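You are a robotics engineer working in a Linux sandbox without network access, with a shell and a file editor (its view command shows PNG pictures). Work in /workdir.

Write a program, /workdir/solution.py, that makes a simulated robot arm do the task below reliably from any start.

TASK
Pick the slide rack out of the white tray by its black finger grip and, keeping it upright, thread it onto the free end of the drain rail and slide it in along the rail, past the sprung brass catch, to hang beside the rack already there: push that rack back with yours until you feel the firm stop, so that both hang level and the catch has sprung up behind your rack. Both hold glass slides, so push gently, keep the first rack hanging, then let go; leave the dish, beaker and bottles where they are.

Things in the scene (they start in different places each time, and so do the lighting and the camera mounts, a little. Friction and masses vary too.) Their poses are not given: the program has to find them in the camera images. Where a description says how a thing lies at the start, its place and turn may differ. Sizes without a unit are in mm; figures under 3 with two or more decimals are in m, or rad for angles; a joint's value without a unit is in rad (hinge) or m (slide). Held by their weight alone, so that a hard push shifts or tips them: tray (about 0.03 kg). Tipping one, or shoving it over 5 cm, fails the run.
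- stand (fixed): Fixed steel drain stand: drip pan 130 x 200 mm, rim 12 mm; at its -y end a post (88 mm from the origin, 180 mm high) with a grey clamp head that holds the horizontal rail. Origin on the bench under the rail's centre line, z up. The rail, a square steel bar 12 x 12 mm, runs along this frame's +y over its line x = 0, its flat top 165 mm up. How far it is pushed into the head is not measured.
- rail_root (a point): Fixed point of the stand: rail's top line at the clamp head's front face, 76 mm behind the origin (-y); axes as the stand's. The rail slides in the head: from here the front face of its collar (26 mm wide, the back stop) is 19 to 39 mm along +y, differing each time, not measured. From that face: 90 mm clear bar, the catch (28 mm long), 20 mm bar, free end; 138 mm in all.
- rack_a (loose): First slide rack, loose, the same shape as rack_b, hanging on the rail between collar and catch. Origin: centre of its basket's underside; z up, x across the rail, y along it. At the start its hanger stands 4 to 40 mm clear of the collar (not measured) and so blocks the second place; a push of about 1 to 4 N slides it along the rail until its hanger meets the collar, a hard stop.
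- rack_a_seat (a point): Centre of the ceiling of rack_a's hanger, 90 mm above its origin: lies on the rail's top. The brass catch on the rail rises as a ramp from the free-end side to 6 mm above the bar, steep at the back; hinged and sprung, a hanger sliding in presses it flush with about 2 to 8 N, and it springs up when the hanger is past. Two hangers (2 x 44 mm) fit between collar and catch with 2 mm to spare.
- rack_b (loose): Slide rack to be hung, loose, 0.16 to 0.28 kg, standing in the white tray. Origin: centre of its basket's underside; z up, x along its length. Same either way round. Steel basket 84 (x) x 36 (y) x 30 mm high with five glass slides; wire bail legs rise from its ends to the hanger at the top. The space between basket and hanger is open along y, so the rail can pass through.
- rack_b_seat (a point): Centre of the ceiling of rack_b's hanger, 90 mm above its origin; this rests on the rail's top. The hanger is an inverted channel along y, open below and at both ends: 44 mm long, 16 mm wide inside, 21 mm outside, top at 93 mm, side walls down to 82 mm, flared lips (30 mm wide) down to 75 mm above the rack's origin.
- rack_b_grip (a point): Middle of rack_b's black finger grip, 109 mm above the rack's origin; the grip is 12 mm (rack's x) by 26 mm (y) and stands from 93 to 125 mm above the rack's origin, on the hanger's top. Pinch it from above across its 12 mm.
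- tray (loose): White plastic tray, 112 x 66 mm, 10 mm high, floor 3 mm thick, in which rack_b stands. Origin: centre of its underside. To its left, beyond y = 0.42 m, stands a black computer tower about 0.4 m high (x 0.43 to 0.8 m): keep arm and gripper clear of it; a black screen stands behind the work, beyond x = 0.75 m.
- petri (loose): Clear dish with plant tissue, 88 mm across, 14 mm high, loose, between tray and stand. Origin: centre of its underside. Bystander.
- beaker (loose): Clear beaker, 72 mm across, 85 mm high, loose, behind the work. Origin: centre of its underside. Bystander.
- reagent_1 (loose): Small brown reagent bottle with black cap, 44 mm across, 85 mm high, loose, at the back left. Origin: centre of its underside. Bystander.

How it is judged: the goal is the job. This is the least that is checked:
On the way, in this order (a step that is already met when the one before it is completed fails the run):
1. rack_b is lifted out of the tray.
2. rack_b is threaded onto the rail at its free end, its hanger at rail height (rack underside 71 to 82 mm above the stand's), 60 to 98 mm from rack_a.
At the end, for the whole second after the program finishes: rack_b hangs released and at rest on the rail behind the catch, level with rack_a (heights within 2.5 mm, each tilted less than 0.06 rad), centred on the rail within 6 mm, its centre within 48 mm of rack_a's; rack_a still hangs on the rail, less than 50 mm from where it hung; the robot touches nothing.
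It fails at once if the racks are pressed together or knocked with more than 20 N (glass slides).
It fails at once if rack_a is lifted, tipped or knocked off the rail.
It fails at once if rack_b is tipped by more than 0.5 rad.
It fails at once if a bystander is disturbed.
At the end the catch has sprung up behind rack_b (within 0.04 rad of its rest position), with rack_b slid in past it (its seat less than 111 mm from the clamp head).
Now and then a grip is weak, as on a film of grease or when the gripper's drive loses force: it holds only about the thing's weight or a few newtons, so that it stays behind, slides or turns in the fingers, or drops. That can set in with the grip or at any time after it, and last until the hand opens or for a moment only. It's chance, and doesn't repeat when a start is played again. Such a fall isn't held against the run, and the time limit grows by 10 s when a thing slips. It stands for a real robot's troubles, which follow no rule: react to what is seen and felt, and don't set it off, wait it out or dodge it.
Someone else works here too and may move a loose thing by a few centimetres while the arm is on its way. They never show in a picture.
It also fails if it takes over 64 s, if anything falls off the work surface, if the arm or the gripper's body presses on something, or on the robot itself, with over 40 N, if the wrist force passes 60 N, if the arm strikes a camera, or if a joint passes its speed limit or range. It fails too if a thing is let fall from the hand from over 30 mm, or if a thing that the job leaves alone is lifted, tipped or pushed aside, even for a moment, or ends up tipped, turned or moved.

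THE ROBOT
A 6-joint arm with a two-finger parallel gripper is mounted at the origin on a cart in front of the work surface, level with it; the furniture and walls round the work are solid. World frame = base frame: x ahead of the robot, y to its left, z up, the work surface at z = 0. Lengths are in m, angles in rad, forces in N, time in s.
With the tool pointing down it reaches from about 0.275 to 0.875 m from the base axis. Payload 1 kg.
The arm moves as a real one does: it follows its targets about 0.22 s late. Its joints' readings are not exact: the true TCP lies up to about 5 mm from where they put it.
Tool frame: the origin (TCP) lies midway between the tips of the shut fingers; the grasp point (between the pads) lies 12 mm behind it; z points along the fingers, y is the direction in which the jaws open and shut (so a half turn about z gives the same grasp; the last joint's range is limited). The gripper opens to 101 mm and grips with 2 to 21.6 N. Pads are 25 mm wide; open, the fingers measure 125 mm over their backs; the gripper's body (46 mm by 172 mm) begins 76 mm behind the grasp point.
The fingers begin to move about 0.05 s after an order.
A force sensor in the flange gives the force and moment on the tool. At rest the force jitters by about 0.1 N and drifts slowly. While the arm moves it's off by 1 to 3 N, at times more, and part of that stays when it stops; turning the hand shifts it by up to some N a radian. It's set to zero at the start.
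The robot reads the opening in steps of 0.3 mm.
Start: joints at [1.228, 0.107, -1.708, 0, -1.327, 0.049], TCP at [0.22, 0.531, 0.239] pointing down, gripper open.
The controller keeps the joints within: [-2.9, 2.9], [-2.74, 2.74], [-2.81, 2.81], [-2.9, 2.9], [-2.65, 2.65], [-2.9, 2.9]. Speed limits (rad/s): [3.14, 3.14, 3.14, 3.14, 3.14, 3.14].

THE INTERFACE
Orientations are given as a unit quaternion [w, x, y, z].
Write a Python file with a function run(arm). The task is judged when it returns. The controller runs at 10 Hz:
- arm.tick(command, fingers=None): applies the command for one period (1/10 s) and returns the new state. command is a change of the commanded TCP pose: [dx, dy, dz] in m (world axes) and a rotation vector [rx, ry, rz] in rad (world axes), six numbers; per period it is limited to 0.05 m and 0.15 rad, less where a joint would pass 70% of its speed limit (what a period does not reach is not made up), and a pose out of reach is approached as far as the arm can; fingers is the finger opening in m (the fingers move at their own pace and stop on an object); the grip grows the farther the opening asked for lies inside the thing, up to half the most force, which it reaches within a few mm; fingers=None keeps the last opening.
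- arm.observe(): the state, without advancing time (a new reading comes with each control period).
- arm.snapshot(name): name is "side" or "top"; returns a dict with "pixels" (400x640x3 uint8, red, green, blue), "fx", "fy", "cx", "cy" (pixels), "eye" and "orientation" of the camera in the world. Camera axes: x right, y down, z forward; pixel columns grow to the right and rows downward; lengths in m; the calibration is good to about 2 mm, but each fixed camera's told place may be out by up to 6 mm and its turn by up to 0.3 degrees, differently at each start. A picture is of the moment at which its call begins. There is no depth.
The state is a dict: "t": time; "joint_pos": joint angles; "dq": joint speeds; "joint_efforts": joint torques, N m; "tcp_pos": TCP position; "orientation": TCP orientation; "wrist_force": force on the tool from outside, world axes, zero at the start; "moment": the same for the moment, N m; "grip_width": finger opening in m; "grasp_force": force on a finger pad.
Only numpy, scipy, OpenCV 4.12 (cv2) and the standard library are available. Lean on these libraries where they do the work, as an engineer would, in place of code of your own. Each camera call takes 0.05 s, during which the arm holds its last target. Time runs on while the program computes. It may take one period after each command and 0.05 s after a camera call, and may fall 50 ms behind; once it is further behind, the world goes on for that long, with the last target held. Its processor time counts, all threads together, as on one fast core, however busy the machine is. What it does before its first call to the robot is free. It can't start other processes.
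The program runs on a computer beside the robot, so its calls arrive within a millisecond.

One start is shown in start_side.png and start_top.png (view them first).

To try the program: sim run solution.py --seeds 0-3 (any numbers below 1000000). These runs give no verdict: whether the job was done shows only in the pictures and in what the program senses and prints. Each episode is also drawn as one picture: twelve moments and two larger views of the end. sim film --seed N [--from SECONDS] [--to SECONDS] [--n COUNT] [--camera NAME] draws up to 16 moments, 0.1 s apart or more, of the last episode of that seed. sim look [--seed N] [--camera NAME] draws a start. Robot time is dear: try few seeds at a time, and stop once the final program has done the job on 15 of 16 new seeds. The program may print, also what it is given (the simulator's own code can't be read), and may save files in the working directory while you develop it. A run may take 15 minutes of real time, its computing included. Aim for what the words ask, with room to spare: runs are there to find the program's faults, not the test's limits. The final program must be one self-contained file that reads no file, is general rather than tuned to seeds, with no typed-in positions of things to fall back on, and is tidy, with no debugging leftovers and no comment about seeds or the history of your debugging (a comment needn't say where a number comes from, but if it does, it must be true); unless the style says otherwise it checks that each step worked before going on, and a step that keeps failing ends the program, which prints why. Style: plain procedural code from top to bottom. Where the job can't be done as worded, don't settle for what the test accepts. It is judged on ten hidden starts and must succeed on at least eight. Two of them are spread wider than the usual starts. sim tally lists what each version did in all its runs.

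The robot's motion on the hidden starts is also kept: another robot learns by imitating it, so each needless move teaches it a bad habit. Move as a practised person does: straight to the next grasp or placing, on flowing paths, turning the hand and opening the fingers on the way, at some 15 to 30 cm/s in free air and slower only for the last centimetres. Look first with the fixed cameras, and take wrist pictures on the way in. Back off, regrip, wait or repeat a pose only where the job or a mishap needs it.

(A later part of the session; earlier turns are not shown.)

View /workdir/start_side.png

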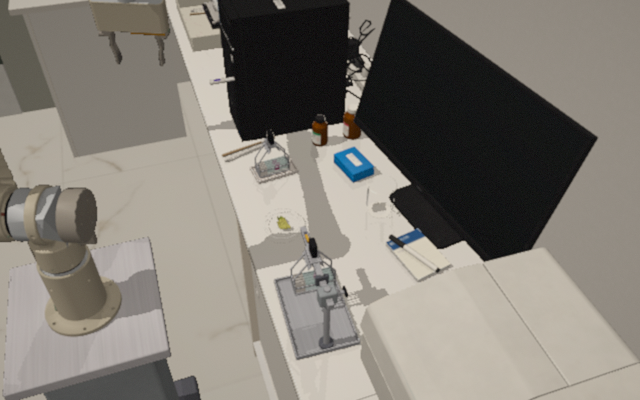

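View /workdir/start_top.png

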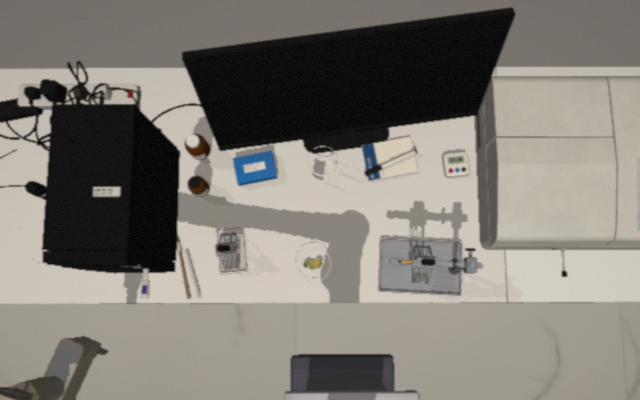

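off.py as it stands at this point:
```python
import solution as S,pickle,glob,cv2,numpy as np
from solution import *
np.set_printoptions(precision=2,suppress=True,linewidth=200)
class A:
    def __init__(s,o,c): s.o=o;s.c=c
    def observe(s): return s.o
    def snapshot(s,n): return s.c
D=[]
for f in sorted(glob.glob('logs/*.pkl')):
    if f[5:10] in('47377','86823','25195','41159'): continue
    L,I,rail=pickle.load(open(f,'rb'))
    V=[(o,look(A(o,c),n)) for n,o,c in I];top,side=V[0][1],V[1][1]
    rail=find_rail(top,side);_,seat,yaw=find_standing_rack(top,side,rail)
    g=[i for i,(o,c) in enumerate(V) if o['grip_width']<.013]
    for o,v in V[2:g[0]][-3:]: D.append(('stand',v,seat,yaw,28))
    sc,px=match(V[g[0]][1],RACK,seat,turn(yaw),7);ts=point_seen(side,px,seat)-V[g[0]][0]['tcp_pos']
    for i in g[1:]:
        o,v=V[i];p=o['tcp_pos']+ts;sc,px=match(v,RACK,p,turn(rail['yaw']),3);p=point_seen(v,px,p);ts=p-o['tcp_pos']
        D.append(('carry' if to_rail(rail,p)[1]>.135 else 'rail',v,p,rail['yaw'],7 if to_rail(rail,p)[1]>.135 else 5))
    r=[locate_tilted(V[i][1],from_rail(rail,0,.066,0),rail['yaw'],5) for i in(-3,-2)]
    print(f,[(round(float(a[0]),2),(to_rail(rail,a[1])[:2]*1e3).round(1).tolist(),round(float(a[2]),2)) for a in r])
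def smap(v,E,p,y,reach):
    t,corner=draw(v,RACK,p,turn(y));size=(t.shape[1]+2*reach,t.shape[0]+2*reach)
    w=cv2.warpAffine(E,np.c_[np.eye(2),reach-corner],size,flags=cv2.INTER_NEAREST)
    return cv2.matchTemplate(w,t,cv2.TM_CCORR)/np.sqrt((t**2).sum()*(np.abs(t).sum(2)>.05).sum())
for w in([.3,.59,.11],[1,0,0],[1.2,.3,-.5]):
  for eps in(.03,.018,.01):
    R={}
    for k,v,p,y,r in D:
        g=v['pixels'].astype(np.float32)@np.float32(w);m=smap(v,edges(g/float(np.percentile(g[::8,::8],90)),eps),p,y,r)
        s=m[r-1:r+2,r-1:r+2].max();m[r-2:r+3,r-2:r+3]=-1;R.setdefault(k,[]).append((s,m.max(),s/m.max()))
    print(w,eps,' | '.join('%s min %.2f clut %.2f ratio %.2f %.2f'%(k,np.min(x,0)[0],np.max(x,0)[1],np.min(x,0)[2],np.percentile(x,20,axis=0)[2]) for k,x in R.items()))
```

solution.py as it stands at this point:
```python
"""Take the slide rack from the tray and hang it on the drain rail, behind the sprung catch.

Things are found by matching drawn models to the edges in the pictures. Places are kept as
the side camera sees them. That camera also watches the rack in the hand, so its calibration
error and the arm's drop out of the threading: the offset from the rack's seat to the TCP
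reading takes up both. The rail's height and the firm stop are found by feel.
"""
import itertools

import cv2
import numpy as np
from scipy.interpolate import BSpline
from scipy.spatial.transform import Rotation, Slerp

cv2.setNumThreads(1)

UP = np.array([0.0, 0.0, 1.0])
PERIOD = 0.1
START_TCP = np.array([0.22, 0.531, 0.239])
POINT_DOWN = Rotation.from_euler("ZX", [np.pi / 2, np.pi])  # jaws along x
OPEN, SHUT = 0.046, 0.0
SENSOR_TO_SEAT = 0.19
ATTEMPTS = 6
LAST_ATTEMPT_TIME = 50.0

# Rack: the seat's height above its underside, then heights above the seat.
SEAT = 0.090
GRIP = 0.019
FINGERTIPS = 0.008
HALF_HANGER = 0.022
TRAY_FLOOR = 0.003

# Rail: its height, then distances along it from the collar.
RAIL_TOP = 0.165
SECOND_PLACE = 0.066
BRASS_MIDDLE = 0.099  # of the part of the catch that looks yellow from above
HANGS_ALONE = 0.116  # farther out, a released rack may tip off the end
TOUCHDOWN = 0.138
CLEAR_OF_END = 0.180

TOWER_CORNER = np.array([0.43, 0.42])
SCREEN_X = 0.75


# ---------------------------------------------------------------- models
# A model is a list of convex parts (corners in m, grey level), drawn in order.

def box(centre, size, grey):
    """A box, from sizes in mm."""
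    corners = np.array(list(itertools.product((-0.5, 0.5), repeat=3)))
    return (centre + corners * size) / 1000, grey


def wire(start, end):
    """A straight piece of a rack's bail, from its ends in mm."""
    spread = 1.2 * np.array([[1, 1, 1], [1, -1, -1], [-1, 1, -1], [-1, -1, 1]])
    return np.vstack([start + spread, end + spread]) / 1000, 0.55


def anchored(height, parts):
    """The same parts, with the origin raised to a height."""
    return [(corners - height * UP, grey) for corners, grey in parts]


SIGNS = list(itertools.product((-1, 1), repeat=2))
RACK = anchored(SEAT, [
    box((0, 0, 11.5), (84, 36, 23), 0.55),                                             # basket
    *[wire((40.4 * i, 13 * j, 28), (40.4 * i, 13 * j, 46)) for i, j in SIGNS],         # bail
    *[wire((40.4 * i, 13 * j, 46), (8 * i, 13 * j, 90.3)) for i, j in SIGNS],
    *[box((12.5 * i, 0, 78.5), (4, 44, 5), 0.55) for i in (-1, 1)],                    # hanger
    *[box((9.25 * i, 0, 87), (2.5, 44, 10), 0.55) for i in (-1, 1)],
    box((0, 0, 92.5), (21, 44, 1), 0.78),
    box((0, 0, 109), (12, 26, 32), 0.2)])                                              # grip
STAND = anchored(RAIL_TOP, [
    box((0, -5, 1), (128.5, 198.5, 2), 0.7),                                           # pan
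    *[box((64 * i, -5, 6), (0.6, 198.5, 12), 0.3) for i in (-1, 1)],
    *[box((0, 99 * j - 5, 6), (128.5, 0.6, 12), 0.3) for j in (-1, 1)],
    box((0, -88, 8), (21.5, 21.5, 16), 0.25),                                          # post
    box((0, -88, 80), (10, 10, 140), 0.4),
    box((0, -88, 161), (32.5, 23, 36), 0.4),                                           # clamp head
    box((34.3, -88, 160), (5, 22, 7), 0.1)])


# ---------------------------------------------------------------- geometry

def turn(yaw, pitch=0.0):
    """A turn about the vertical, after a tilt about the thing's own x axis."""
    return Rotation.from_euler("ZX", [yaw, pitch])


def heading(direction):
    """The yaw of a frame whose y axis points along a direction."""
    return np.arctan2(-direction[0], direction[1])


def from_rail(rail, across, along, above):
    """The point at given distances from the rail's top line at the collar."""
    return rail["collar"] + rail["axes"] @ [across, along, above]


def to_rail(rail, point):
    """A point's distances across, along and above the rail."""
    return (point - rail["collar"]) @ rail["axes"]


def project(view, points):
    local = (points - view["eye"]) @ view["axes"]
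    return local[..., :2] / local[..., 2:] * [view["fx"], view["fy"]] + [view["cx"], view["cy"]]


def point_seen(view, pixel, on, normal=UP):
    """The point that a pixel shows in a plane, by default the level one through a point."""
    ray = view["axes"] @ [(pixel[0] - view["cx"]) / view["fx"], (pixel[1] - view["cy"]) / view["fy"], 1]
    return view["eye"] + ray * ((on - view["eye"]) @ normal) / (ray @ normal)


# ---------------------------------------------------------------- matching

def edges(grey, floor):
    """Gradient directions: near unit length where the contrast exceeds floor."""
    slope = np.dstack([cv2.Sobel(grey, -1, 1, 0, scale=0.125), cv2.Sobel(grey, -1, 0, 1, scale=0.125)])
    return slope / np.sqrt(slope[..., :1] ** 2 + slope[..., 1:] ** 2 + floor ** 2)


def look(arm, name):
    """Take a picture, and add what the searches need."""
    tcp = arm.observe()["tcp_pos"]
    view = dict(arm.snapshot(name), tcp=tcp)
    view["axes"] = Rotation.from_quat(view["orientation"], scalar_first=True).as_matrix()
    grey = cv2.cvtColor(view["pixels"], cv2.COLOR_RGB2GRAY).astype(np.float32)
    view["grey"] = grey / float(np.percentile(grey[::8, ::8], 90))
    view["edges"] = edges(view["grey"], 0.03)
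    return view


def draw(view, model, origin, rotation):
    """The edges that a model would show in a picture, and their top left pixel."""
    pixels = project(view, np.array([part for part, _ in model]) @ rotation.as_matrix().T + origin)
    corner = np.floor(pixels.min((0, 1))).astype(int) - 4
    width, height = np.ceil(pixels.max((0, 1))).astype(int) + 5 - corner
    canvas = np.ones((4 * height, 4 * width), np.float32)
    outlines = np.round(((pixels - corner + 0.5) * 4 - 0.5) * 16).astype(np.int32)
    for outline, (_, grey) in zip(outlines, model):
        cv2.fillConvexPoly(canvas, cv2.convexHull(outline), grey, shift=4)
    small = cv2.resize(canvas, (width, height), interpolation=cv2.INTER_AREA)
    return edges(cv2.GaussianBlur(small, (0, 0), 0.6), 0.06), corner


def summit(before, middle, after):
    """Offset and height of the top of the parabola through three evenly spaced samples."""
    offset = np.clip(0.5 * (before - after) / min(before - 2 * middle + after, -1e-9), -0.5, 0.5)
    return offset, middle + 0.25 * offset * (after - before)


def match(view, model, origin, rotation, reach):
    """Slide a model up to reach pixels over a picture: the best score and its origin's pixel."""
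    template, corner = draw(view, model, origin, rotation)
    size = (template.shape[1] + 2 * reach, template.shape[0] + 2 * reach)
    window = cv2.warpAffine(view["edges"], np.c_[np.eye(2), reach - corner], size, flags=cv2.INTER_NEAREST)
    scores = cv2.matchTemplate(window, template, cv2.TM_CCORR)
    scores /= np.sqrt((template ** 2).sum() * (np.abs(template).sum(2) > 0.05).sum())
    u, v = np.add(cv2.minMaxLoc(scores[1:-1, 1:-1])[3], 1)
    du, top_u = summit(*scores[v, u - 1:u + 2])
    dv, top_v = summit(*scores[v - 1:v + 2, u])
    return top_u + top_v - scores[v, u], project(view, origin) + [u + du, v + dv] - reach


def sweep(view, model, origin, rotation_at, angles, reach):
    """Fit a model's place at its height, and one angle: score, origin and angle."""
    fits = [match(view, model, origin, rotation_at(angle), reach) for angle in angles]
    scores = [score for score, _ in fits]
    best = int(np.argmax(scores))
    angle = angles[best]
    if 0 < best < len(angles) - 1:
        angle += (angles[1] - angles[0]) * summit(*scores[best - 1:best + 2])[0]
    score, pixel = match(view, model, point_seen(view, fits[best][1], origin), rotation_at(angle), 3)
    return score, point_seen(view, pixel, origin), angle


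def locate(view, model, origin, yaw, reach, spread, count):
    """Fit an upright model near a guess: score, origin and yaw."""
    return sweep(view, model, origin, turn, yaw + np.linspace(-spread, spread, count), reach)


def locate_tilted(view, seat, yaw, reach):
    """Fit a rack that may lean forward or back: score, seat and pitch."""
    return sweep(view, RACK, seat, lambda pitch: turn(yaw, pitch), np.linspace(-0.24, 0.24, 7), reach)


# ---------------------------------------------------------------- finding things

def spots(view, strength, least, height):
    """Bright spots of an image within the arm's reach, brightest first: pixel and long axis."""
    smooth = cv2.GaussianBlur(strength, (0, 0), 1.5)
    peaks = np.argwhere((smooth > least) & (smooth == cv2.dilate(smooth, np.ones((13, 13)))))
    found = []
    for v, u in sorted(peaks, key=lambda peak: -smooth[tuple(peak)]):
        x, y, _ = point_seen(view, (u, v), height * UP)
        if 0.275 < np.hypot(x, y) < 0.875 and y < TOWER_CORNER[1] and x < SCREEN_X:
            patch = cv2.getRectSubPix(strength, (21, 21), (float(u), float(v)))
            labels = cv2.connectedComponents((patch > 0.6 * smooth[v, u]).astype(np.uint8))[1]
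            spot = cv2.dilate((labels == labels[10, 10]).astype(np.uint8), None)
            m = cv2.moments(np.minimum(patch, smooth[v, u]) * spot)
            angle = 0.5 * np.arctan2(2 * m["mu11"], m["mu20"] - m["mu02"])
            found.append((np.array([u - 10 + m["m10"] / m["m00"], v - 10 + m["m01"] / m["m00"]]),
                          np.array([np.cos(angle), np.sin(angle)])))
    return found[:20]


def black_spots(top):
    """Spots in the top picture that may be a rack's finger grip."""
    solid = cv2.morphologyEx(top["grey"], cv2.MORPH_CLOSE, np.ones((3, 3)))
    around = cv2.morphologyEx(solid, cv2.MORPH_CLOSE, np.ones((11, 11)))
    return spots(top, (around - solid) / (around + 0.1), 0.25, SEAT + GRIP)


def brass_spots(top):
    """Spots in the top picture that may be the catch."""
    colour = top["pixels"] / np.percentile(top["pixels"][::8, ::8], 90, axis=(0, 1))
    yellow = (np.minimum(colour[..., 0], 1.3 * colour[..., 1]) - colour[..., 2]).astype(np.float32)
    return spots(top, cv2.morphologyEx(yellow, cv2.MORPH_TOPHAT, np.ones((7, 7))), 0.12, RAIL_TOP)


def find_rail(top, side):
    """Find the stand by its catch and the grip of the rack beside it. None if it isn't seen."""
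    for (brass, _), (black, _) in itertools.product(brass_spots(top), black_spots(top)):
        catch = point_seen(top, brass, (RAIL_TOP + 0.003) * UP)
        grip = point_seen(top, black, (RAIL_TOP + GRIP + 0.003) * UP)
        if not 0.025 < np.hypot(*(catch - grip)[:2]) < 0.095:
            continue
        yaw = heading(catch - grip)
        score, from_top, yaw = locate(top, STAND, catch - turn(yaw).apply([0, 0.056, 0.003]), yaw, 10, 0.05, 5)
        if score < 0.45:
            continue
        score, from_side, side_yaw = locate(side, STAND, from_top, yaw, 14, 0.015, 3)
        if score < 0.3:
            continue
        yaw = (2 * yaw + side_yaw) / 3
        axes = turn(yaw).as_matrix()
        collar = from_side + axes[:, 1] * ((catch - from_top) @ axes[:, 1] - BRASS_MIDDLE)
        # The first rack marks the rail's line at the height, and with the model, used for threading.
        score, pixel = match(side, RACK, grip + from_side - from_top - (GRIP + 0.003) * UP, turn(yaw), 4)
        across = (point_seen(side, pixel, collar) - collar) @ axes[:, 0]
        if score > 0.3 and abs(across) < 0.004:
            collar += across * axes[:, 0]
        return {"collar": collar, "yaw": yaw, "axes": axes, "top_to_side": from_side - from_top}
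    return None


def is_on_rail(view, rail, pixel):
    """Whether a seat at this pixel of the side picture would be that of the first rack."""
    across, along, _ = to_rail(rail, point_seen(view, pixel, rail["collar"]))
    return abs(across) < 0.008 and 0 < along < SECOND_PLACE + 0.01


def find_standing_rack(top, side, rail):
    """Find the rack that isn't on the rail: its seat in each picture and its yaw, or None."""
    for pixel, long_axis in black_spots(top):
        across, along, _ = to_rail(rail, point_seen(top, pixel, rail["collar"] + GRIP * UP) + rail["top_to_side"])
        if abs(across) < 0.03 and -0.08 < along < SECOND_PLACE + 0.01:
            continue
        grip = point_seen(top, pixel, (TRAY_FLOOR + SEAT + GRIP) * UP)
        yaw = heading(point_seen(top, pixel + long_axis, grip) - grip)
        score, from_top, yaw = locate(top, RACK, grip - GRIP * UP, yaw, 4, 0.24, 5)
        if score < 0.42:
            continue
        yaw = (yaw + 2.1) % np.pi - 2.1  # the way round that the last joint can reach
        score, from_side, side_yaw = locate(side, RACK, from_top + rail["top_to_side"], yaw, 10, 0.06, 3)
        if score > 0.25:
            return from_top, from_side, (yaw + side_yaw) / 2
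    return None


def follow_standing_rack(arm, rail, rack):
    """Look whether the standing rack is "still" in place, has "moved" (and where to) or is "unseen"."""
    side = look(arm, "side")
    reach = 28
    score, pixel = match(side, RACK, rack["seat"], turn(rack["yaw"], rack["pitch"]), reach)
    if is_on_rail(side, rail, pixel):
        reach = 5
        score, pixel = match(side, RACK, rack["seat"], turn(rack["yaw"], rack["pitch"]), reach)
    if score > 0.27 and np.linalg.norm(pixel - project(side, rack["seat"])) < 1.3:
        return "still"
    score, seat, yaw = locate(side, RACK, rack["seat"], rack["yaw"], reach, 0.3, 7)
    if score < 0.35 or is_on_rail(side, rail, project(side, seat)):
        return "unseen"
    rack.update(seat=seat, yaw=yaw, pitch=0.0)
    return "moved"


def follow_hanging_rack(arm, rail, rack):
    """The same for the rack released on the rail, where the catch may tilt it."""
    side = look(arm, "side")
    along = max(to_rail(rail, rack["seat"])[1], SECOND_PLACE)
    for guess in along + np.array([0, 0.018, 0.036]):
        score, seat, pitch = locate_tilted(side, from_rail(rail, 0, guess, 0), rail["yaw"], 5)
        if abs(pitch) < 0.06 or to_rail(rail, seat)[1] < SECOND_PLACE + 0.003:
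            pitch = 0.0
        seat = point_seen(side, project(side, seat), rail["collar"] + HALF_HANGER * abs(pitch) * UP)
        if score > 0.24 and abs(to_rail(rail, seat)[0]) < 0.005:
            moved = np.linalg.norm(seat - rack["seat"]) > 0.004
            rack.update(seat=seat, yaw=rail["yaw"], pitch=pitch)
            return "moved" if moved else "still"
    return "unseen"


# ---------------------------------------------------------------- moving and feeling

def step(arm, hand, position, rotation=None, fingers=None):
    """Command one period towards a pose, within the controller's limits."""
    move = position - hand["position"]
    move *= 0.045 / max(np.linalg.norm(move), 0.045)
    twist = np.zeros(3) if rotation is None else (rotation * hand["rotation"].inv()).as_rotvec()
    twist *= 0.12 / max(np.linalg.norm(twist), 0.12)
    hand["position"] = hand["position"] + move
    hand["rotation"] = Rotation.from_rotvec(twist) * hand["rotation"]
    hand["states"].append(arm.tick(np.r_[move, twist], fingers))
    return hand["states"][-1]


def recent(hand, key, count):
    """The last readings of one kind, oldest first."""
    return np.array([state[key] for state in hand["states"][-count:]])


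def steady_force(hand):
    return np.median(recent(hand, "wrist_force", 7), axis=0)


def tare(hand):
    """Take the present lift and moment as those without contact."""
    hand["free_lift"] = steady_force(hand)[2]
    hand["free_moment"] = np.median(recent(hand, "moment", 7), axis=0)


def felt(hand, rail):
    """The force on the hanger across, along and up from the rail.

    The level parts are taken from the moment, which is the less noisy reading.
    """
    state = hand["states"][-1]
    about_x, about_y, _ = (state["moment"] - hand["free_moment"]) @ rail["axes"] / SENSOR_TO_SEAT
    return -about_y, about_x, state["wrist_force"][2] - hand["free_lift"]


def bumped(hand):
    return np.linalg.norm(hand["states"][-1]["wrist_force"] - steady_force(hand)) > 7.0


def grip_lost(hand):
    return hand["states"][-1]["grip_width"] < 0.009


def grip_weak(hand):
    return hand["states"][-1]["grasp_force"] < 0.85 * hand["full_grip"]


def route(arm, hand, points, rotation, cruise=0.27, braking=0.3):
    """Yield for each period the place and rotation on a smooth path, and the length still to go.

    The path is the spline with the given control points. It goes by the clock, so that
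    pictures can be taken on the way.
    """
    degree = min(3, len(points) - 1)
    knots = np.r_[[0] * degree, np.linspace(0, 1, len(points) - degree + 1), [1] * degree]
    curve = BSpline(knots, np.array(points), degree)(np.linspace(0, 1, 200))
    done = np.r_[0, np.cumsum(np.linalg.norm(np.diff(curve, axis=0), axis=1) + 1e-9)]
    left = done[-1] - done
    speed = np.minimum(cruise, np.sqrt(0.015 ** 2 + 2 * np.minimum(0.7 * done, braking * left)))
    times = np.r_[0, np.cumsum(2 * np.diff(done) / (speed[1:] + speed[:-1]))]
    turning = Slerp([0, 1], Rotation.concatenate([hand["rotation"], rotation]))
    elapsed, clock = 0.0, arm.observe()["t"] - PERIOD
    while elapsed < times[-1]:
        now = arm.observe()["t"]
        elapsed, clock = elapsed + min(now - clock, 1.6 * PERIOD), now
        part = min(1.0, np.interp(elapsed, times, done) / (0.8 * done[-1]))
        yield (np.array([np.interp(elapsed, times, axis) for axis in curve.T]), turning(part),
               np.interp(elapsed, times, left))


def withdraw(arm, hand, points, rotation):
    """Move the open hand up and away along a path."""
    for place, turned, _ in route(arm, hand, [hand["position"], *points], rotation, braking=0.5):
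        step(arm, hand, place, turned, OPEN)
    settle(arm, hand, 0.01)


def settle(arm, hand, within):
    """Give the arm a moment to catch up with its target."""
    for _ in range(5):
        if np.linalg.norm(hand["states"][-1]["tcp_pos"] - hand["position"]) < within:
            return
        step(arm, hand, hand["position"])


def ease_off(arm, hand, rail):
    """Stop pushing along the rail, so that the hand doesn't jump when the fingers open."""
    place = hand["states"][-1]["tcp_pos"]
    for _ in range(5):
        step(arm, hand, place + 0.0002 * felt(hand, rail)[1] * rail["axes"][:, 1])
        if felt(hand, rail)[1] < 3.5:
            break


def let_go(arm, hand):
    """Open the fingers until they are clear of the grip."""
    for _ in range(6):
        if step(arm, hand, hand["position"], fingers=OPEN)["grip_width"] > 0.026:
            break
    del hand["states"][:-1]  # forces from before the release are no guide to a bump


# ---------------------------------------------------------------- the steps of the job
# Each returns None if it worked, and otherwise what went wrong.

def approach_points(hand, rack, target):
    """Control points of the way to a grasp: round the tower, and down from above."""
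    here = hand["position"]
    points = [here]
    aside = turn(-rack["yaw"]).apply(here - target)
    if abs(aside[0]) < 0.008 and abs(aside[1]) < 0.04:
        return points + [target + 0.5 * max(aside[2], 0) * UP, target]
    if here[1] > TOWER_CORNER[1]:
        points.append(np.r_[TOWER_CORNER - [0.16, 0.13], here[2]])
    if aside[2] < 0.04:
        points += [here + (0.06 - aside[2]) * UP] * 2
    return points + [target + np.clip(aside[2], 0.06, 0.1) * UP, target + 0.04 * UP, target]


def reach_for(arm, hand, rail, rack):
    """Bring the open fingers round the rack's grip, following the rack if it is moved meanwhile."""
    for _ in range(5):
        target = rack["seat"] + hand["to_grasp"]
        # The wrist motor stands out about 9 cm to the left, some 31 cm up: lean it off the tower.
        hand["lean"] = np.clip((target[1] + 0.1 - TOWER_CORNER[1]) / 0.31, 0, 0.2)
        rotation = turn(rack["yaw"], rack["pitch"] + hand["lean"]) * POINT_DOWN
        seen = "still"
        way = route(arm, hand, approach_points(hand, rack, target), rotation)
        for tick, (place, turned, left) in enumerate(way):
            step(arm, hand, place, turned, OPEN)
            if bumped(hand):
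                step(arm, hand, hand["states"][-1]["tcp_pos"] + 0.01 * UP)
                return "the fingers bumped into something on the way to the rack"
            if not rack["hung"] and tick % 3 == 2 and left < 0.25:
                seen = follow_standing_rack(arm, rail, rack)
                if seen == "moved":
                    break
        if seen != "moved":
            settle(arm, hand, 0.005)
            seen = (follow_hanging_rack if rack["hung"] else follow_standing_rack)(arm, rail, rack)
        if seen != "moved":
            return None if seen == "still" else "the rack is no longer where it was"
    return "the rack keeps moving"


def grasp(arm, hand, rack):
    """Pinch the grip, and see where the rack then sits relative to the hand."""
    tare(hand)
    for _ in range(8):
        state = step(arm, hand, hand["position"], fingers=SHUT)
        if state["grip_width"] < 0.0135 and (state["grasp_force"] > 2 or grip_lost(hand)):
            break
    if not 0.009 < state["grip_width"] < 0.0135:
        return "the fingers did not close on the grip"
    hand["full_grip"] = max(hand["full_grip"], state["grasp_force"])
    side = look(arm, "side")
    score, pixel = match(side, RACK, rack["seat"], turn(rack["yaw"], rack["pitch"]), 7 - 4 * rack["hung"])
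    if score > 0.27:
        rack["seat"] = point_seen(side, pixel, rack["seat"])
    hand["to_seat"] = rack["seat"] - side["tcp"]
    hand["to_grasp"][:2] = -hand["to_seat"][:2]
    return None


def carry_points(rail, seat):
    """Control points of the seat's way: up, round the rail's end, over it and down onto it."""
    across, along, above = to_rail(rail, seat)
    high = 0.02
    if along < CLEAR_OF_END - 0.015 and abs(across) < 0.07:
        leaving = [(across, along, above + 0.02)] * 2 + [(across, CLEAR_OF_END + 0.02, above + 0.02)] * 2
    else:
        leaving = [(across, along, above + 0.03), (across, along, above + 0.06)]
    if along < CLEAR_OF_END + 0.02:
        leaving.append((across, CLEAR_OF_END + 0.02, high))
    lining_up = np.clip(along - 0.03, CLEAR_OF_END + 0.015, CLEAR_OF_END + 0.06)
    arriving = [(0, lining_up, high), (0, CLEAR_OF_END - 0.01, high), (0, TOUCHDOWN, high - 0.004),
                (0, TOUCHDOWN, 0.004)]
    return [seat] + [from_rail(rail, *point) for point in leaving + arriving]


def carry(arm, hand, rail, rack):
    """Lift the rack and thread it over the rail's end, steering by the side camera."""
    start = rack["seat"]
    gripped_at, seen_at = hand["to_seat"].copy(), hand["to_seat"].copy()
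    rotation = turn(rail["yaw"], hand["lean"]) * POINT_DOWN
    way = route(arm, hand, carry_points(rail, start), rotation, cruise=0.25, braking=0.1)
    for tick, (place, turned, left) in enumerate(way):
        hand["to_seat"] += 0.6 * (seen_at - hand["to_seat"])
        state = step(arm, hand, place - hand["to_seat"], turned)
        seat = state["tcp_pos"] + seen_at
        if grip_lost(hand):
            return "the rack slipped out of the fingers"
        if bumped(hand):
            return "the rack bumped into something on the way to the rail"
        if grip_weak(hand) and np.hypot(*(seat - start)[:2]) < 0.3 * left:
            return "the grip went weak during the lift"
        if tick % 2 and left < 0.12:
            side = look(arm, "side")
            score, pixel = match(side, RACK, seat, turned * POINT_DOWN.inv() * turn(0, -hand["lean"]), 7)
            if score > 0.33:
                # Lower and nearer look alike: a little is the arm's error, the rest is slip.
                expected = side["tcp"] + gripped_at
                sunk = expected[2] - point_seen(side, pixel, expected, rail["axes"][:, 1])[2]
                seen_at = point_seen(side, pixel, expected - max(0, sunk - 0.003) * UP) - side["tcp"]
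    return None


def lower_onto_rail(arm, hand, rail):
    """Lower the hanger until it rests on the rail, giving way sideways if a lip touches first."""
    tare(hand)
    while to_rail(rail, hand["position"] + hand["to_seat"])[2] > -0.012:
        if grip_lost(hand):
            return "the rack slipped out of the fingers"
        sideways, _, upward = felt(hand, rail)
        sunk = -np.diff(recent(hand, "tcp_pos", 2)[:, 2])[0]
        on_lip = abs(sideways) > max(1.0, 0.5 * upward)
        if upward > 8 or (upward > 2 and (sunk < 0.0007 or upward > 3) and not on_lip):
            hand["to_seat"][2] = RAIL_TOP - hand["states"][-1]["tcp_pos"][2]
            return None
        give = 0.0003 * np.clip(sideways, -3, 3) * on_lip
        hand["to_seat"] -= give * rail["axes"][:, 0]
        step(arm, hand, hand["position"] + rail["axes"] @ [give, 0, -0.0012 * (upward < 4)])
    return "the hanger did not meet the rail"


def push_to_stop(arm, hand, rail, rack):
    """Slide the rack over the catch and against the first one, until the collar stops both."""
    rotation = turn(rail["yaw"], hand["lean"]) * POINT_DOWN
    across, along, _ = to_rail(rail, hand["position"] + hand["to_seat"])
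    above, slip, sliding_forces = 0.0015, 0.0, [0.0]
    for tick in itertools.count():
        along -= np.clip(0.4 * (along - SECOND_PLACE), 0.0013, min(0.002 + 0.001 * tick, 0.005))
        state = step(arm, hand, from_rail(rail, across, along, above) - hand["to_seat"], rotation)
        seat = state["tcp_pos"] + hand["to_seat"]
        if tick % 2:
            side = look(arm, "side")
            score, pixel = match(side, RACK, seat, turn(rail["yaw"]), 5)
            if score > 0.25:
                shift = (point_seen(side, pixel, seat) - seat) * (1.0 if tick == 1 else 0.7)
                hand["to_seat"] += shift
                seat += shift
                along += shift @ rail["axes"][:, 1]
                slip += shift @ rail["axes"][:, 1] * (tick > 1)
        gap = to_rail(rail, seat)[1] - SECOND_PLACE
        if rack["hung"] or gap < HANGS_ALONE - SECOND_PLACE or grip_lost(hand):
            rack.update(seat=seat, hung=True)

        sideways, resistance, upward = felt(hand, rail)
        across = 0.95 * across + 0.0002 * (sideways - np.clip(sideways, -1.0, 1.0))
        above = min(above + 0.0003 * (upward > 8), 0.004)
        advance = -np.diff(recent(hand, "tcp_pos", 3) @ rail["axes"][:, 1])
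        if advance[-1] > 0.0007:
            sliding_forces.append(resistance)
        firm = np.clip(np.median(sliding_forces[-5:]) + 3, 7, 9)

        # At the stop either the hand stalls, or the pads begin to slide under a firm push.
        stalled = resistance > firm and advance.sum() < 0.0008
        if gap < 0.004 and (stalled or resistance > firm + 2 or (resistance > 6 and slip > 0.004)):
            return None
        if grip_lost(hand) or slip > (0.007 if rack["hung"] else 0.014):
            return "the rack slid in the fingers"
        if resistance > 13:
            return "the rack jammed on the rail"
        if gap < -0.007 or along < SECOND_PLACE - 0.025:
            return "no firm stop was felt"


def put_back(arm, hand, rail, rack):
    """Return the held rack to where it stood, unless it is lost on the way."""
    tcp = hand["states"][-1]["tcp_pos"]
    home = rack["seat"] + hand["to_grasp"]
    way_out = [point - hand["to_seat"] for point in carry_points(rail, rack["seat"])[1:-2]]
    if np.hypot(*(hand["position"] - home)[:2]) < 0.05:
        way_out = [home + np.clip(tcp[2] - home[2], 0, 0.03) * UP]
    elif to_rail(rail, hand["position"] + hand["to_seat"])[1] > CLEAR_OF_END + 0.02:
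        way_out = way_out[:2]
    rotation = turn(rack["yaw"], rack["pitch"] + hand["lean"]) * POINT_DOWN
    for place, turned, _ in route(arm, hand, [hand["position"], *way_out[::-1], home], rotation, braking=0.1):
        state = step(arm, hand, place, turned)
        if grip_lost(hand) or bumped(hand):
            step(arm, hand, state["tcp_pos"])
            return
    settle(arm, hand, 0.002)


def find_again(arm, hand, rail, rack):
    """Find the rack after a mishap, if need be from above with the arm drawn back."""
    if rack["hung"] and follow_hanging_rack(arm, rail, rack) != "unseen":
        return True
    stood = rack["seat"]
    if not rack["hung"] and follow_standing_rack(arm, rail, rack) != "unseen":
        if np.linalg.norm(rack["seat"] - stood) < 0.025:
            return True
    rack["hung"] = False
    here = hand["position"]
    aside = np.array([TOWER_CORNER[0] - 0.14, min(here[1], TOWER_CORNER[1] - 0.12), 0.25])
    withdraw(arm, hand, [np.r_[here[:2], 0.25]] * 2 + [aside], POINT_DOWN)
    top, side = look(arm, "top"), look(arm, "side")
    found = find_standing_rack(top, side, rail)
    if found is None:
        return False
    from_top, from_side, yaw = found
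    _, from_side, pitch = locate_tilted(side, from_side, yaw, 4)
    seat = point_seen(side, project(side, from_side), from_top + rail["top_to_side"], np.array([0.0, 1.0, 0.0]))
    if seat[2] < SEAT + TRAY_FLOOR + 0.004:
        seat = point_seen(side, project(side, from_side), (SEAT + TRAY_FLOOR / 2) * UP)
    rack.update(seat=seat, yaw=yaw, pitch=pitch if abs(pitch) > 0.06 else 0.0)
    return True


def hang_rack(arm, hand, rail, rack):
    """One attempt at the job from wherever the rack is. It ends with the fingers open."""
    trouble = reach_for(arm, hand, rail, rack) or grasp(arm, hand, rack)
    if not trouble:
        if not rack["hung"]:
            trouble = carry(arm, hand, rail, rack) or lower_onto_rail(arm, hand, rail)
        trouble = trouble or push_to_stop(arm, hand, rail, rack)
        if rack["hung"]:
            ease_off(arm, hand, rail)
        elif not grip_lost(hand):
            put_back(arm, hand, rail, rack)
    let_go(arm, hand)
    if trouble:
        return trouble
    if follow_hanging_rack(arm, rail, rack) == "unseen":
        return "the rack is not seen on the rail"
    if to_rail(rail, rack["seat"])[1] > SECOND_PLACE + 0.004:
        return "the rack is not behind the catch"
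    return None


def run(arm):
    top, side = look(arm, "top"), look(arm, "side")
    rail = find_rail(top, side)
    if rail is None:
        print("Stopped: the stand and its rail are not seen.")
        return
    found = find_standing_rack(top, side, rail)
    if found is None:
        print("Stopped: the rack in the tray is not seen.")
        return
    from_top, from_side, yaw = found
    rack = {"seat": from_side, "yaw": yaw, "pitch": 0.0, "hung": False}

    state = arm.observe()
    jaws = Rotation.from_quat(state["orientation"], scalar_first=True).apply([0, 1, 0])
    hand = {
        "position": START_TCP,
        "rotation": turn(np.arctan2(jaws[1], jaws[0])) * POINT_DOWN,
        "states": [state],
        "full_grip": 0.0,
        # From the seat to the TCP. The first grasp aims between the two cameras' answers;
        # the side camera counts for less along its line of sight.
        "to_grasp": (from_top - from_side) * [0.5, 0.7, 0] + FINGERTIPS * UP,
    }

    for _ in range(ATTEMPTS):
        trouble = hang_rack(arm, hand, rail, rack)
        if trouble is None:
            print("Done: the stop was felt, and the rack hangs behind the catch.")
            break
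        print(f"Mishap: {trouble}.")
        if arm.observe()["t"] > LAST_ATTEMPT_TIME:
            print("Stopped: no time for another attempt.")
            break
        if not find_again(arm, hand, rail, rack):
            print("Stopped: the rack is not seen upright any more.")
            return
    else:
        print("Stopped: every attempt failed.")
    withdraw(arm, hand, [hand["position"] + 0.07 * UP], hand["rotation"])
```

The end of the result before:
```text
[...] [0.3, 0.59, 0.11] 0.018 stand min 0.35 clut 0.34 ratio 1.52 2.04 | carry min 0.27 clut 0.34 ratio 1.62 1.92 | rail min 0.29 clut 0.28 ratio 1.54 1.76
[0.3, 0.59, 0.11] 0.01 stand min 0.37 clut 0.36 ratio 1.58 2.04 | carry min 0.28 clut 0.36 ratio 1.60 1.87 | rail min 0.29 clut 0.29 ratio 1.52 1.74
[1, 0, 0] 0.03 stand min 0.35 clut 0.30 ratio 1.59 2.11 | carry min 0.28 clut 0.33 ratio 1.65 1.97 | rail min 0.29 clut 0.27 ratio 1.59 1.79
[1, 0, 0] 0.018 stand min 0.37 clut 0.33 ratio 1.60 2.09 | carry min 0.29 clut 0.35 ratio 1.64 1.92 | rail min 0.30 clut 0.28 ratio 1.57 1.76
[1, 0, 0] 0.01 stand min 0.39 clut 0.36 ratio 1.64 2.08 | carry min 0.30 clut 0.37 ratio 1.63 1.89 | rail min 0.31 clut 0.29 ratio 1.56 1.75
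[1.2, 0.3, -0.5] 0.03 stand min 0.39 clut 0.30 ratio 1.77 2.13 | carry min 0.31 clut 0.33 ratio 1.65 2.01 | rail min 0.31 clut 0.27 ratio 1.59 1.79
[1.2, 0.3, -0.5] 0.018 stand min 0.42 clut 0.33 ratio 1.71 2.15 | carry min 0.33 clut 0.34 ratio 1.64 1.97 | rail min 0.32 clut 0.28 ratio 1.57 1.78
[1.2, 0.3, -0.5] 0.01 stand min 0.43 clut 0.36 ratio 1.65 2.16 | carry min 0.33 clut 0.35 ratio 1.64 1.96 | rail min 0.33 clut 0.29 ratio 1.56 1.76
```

```bash
cd /workdir; python3 - <<'E'
s=open('solution.py').read()
def rep(a,b):
    global s
    assert s.count(a)==1,a
    s=s.replace(a,b)
def between(a,b,new):
    global s
    i=s.index(a);j=s.index(b,i);s=s[:i]+new+s[j:]
rep('LAST_ATTEMPT_TIME = 50.0\n','''LAST_ATTEMPT_TIME = 48.0

# Match scores: enough to confirm a thing where it is expected, and to find it elsewhere.
CONFIRMED, FOUND = 0.22, 0.34
''')
rep('''    grey = cv2.cvtColor(view["pixels"], cv2.COLOR_RGB2GRAY).astype(np.float32)
''','''    grey = view["pixels"][..., 0].astype(np.float32)  # steel stands out best from shadow in red
''')
rep('''        if score < 0.3:
            continue
        yaw = (2''','''        if score < CONFIRMED:
            continue
        yaw = (2''')
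rep("if score > 0.3 and abs(across)","if score > CONFIRMED and abs(across)")
rep("        if score > 0.25:\n            return from_top","        if score > CONFIRMED:\n            return from_top")
between('    side = look(arm, "side")\n    reach = 28',"def follow_hanging_rack",'''    side = look(arm, "side")
    rotation = turn(rack["yaw"], rack["pitch"])
    score, pixel = match(side, RACK, rack["seat"], rotation, 3)
    in_place = score > CONFIRMED and np.linalg.norm(pixel - project(side, rack["seat"])) < 1.3
    if in_place and score > FOUND:
        return "still"
    for reach in (28, 12, 5):
        better, seat, yaw = locate(side, RACK, rack["seat"], rack["yaw"], reach, 0.3, 7)
        if not is_first_rack(side, rail, project(side, seat)):
            if better > max(FOUND, 1.2 * score * in_place):
                rack.update(seat=seat, yaw=yaw, pitch=0.0)
                return "moved"
            break
    return "still" if in_place else "unseen"


''')
rep("def is_on_rail(","def is_first_rack(")
between('    for guess in along + np.array',"# ---------",'''    best, best_score = None, CONFIRMED
    for guess in along + np.array([0, 0.018, 0.036]):
        score, seat, pitch = locate_tilted(side, from_rail(rail, 0, guess, 0), rail["yaw"], 5)
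        if abs(pitch) < 0.06 or to_rail(rail, seat)[1] < SECOND_PLACE + 0.003:
            pitch = 0.0
        seat = point_seen(side, project(side, seat), rail["collar"] + HALF_HANGER * abs(pitch) * UP)
        if score > best_score and abs(to_rail(rail, seat)[0]) < 0.005:
            best, best_score = {"seat": seat, "yaw": rail["yaw"], "pitch": pitch}, score
        if best_score > FOUND:
            break
    if best is None:
        return "unseen"
    moved = np.linalg.norm(best["seat"] - rack["seat"]) > 0.004
    rack.update(best)
    return "moved" if moved else "still"


''')
rep('''7 - 4 * rack["hung"])
    if score > 0.27:''','''3 if rack["hung"] else 7)
    if score > CONFIRMED:''')
rep("            if score > 0.33:","            if score > CONFIRMED:")
rep("            if score > 0.25:","            if score > CONFIRMED:")
rep('''    if not 0.009 < state["grip_width"] < 0.0135:
        return "the fingers did not close on the grip"
''','''    if grip_lost(hand):
        return "the fingers closed on nothing"
    if state["grip_width"] > 0.0135:
        hand["to_grasp"][2] += 0.004
        return "the fingers closed on the hanger, below the grip"
''')
rep("HANGS_ALONE = 0.116","HANGS_ALONE = 0.125")
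rep('''slip > (0.007 if rack["hung"] else 0.014):''','''slip > (0.007 if gap < 2 * HALF_HANGER else 0.013):''')
rep('''        if grip_lost(hand) or slip >''','''        # Near the free end a little more slip is borne, so as to let go farther in.
        if grip_lost(hand) or slip >''')
between("def find_again",'    here = hand["position"]\n    aside = np.array','''def find_again(arm, hand, rail, rack):
    """Find the rack after a mishap: where it was let go, or else with the arm drawn back."""
    was_at = rack["seat"]
    if not rack["missed"] and follow_rack(arm, rail, rack) != "unseen":
        if rack["hung"] or np.linalg.norm(rack["seat"] - was_at) < 0.025:
            return True
''')
rep('''    if found is None:
        return False
''','''    if found is None:
        return rack["hung"] and follow_hanging_rack(arm, rail, rack) != "unseen"
''')
rep('pitch=pitch if abs(pitch) > 0.06 else 0.0)','pitch=pitch if abs(pitch) > 0.06 else 0.0, hung=False)')
rep('''seen = (follow_hanging_rack if rack["hung"] else follow_standing_rack)(arm, rail, rack)''','seen = follow_rack(arm, rail, rack)')
rep('''# ---------------------------------------------------------------- moving and''','''def follow_rack(arm, rail, rack):
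    return (follow_hanging_rack if rack["hung"] else follow_standing_rack)(arm, rail, rack)


# ---------------------------------------------------------------- moving and''')
rep('''or grasp(arm, hand, rack)
''','''or grasp(arm, hand, rack)
    rack["missed"] = trouble is not None
''')
open('solution.py','w').write(s)
E
cat > off2.py <<'E'
import solution as S,pickle,glob,time
from solution import *
class A:
    def __init__(s,o,c): s.o=o;s.c=c
    def observe(s): return s.o
    def snapshot(s,n): return s.c
lo=S.locate;R=[]
def locate(v,m,*a):
    r=lo(v,m,*a);R.append(('S' if m is STAND else 'R')+('t' if v['eye'][2]>1.2 else 's')+'%.2f'%r[0]);return r
S.locate=locate
for f in sorted(glob.glob('logs/*.pkl')):
    L,I,_=pickle.load(open(f,'rb'));R.clear()
    top,side=[look(A(o,c),n) for n,o,c in I[:2]]
    rail=find_rail(top,side);_,seat,yaw=find_standing_rack(top,side,rail)
    print(f[5:10],' '.join(R),seat.round(3),round(np.degrees(yaw)))
E
python3 off2.py
```

```text
13757 St0.63 Ss0.40 Rt0.26 Rt0.11 Rt0.23 Rt0.13 Rt0.21 Rt0.66 Rs0.68 [0.488 0.138 0.093] 9
25195 St0.68 Ss0.50 Rt0.25 Rt0.60 Rs0.67 [0.57  0.136 0.093] -13
35209 St0.67 Ss0.44 Rt0.10 Rt0.29 Rt0.27 Rt0.71 Rs0.66 [0.54  0.283 0.093] 1
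40881 St0.71 Ss0.52 Rt0.26 Rt0.22 Rt0.12 Rt0.19 Rt0.66 Rs0.72 [0.426 0.087 0.093] 1
41159 St0.68 Ss0.54 Rt0.14 Rt0.27 Rt0.73 Rs0.50 [0.498 0.32  0.093] 11
44788 St0.72 Ss0.53 Rt0.27 Rt0.26 Rt0.23 Rt0.12 Rt0.14 Rt0.18 Rt0.25 Rt0.23 Rt0.72 Rs0.60 [0.456 0.278 0.093] 3
47377 St0.67 Ss0.61 Rt0.24 Rt0.56 Rs0.67 [0.495 0.264 0.093] 10
56210 St0.67 Ss0.38 Rt0.28 Rt0.21 Rt0.20 Rt0.12 Rt0.14 Rt0.16 Rt0.19 Rt0.17 Rt0.70 Rs0.70 [0.493 0.239 0.093] 10
59089 St0.60 Ss0.58 Rt0.29 Rt0.21 Rt0.23 Rt0.66 Rs0.57 [0.541 0.275 0.093] -8
63239 St0.08 St0.68 Ss0.37 Rt0.28 Rt0.28 Rt0.11 Rt0.27 Rt0.64 Rs0.62 [0.524 0.258 0.093] 14
71214 St0.68 Ss0.60 Rt0.27 Rt0.26 Rt0.23 Rt0.27 Rt0.63 Rs0.65 [0.542 0.244 0.093] 7
72334 St0.65 Ss0.49 Rt0.25 Rt0.24 Rt0.12 Rt0.17 Rt0.24 Rt0.66 Rs0.69 [0.469 0.22  0.093] 10
84160 St0.62 Ss0.38 Rt0.21 Rt0.23 Rt0.27 Rt0.11 Rt0.75 Rs0.71 [0.528 0.224 0.093] 0
85223 St0.68 Ss0.42 Rt0.25 Rt0.27 Rt0.22 Rt0.61 Rs0.74 [0.448 0.145 0.093] -10
86823 St0.61 Ss0.60 Rt0.28 Rt0.24 Rt0.10 Rt0.68 Rs0.66 [0.464 0.272 0.093] 11
87277 St0.69 Ss0.57 Rt0.13 Rt0.29 Rt0.22 Rt0.22 Rt0.71 Rs0.53 [0.552 0.324 0.093] 13
94928 St0.66 Ss0.53 Rt0.28 Rt0.20 Rt0.37 Rt0.21 Rt0.51 Rs0.63 [0.441 0.13  0.093] -7
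```

```bash
cd /workdir; python3 - <<'E'
s=open('solution.py').read()
def rep(a,b):
    global s
    assert s.count(a)==1,a
    s=s.replace(a,b)
rep("if score < 0.45:","if score < FOUND:")
rep("if score < 0.42:","if score < FOUND:")
rep('''        score, from_side, side_yaw = locate(side, RACK, from_top + rail["top_to_side"], yaw, 10, 0.06, 3)
        if score > CONFIRMED:''','''        side_score, from_side, side_yaw = locate(side, RACK, from_top + rail["top_to_side"], yaw, 10, 0.06, 3)
        if score + side_score > 2.4 * FOUND:''')
open('solution.py','w').write(s)
E
cat > tamper3.py <<'E'

_T=dict(done=False,n=0)
_fs=find_standing_rack
def find_standing_rack(*a):
    r=_fs(*a)
    if r and not _T.get('m'):
        _T['m']=1;d=np.array([.03,-.02,0]);return r[0]+d,r[1]+d,r[2]-.1
    return r
_fo=follow_standing_rack
def follow_standing_rack(arm,rail,rack):
    if arm.observe()['t']<2.6: return 'still'
    r=_fo(arm,rail,rack);print(r,end=' ');return r
def _tamper(s,f):
    if _G.get('step')=='carry' and not _T['done']:
        _T['n']+=1
        n=4 if _G['rail']['yaw']>0 else 5
        if _T['n']==n: return .015
        if _T['n']==n+1: _T['done']=True;return 0.
    return f
E
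cat solution.py logwrap.py tamper3.py | sed 's/\/ 0.31, 0, 0.2)/\/ 0.31, 0.14, 0.2)/' > dev.py; sim run dev.py --seeds 2,10,14 | grep -v -E "drawn|printed"
```

```text
seed 2: ran (18.85 s, 0.15 s of it while the program computed)
  peaks (forces smoothed over 0.04 s; joint_speed as a share of its limit): {'wrist_N': 21.56, 'joint_speed': 0.31}
      2.8 reach_for         seat [ 60.1 352.4 -72. ] p0.00 hold [0. 0. 0.] F [ 4.8  2.1 21.6] sc 0.00-0.00 the fingers bumped into something on the way to the rack
    Mishap: the fingers bumped into something on the way to the rack.
      4.8 find_again        seat [ 38.4 379.  -73.5] p0.00 hold [0. 0. 0.] F [2.  1.4 1.7] sc 0.13-0.66 True
    still still still still still still   6.7 reach_for         seat [ 38.4 379.  -73.5] p0.00 hold [0. 0. 0.] F [1.3 1.4 0.9] sc 0.63-0.66 
      7.1 grasp             seat [ 44.5 378.9 -73.5] p0.00 hold [ 6.5  4.5 -7.8] F [1.1 0.6 0.9] sc 0.61-0.61 
      7.5 carry             seat [ 44.5 378.9 -73.5] p0.00 hold [ 6.5  4.5 -7.8] F [0.9 0.8 3.7] sc 0.00-0.00 the grip went weak during the lift
      8.2 put_back          seat [ 44.5 378.9 -73.5] p0.00 hold [ 6.5  4.5 -7.8] F [2.4 2.5 7.1] sc 0.00-0.00 
    Mishap: the grip went weak during the lift.
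    still   8.4 find_again        seat [ 44.5 378.9 -73.5] p0.00 hold [ 6.5  4.5 -7.8] F [0.  0.  0.1] sc 0.63-0.63 True
    still still   9.2 reach_for         seat [ 44.5 378.9 -73.5] p0.00 hold [ 6.5  4.5 -7.8] F [1.  0.7 1. ] sc 0.62-0.63 
      9.6 grasp             seat [ 44.3 379.3 -73.5] p0.00 hold [ 6.9  4.4 -7.7] F [0.4 0.2 0.4] sc 0.62-0.62 
     12.2 carry             seat [ 44.3 379.3 -73.5] p0.00 hold [ 5.8  2.6 -7.7] F [1.2 1.6 4.8] sc 0.52-0.59 
     12.9 lower_onto_rail   seat [ 44.3 379.3 -73.5] p0.00 hold [ 5.8  2.6 -6.8] F [1.  0.8 3.1] sc 0.00-0.00 
     16.0 push_to_stop      seat [-1.3 64.7  0.2] p0.00 hold [ 4.8  1.8 -6.8] F [0.8 8.8 4.5] sc 0.40-0.54 
     16.6 follow_hanging_rack seat [-1.9 63.9  0. ] p0.00 hold [ 4.8  1.8 -6.8] F [0.  0.  2.3] sc 0.25-0.42 still
    Done: the stop was felt, and the rack hangs behind the catch.
    LOG 47377 t=17.6 yaw 5 [ 497.1 -112.4  165. ] t2s [-0.3  5.9  0. ]
seed 10: ran (16.87 s, 0.22 s of it while the program computed)
  peaks (forces smoothed over 0.04 s; joint_speed as a share of its limit): {'wrist_N': 14.62, 'joint_speed': 0.31}
    moved still still still still   4.0 reach_for         seat [-83.6 351.9 -72. ] p0.00 hold [0. 0. 0.] F [1.7 1.3 2.3] sc 0.12-0.51 
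      4.4 grasp             seat [-82.9 352.2 -72. ] p0.00 hold [-0.6  4.7 -8. ] F [0.5 0.6 1. ] sc 0.44-0.44 
      4.9 carry             seat [-82.9 352.2 -72. ] p0.00 hold [-0.6  4.7 -8. ] F [1.2 1.1 5.3] sc 0.00-0.00 the grip went weak during the lift
      5.8 put_back          seat [-82.9 352.2 -72. ] p0.00 hold [-0.6  4.7 -8. ] F [ 2.8  3.6 14.5] sc 0.00-0.00 
    Mishap: the grip went weak during the lift.
    moved   6.1 find_again        seat [-95.5 348.1 -72. ] p0.00 hold [-0.6  4.7 -8. ] F [0.  0.  0.4] sc 0.15-0.47 True
    moved still still still   7.5 reach_for         seat [-107.1  343.7  -72. ] p0.00 hold [-0.6  4.7 -8. ] F [1.8 0.8 2.7] sc 0.16-0.47 
      7.9 grasp             seat [-107.5  343.7  -72. ] p0.00 hold [-0.8  4.2 -7.9] F [1.1 1.  0.6] sc 0.43-0.43 
     10.4 carry             seat [-107.5  343.7  -72. ] p0.00 hold [-2.1  1.4 -7.9] F [2.7 1.2 4.4] sc 0.39-0.47 
     11.0 lower_onto_rail   seat [-107.5  343.7  -72. ] p0.00 hold [-2.1  1.4 -7.4] F [0.8 0.6 2.5] sc 0.00-0.00 
     14.0 push_to_stop      seat [-1.6 66.7  0.3] p0.00 hold [-2.6  1.1 -7.4] F [1.5 7.1 4. ] sc 0.29-0.42 
     14.7 follow_hanging_rack seat [-2.  65.7 -0. ] p0.00 hold [-2.6  1.1 -7.4] F [0.  0.  2.4] sc 0.12-0.32 still
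    Done: the stop was felt, and the rack hangs behind the catch.
    LOG 13757 t=15.6 yaw -10 [ 507.7 -222.5  165. ] t2s [-0.4  3.8  0. ]
seed 14: ran (19.89 s, 0.24 s of it while the program computed)
  peaks (forces smoothed over 0.04 s; joint_speed as a share of its limit): {'wrist_N': 19.18, 'joint_speed': 0.31}
    moved   2.9 reach_for         seat [ 30.2 437.5 -72. ] p0.00 hold [0. 0. 0.] F [ 4.2  2.2 17.7] sc 0.04-0.65 the fingers bumped into something on the way to the rack
    Mishap: the fingers bumped into something on the way to the rack.
      4.9 find_again        seat [ 37.6 441.4 -73.5] p0.00 hold [0. 0. 0.] F [2.1 1.8 1.8] sc 0.08-0.74 True
    still still still still still still   6.8 reach_for         seat [ 37.6 441.4 -73.5] p0.00 hold [0. 0. 0.] F [1.8 1.3 1.6] sc 0.45-0.64 
      7.2 grasp             seat [ 37.4 442.7 -73.5] p0.00 hold [-1.9 -6.2 -8. ] F [0.9 0.5 0.8] sc 0.55-0.55 
      7.6 carry             seat [ 37.4 442.7 -73.5] p0.00 hold [-1.9 -6.2 -8. ] F [1.6 2.2 4.2] sc 0.00-0.00 the grip went weak during the lift
      8.4 put_back          seat [ 37.4 442.7 -73.5] p0.00 hold [-1.9 -6.2 -8. ] F [ 4.8  1.9 19.5] sc 0.00-0.00 
    Mishap: the grip went weak during the lift.
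    moved   8.7 find_again        seat [ 55.6 448.1 -73.5] p0.00 hold [-1.9 -6.2 -8. ] F [0.  0.  0.5] sc 0.17-0.61 True
    moved still still still  10.0 reach_for         seat [ 61.3 447.3 -73.5] p0.00 hold [-1.9 -6.2 -8. ] F [1.7 1.4 5.3] sc 0.36-0.63 
     10.4 grasp             seat [ 60.9 447.  -73.5] p0.00 hold [-1.9 -7.1 -8.1] F [0.5 0.6 0.3] sc 0.54-0.54 
     13.2 carry             seat [ 60.9 447.  -73.5] p0.00 hold [-1.4 -7.  -8.1] F [1.2 2.5 5.1] sc 0.30-0.57 
     13.9 lower_onto_rail   seat [ 60.9 447.  -73.5] p0.00 hold [-1.4 -7.  -7. ] F [0.3 0.9 2.9] sc 0.00-0.00 
     17.0 push_to_stop      seat [-1.2 65.2  0.1] p0.00 hold [-2.6 -8.1 -7. ] F [1.2 8.  4.9] sc 0.26-0.36 
     17.7 follow_hanging_rack seat [-2.  65.1  0. ] p0.00 hold [-2.6 -8.1 -7. ] F [0.  0.  3.3] sc 0.09-0.33 still
    Done: the stop was felt, and the rack hangs behind the catch.
    LOG 56210 t=18.6 yaw 10 [ 541.5 -198.4  165. ] t2s [ -1.  -10.2  -0. ]
3 run
```

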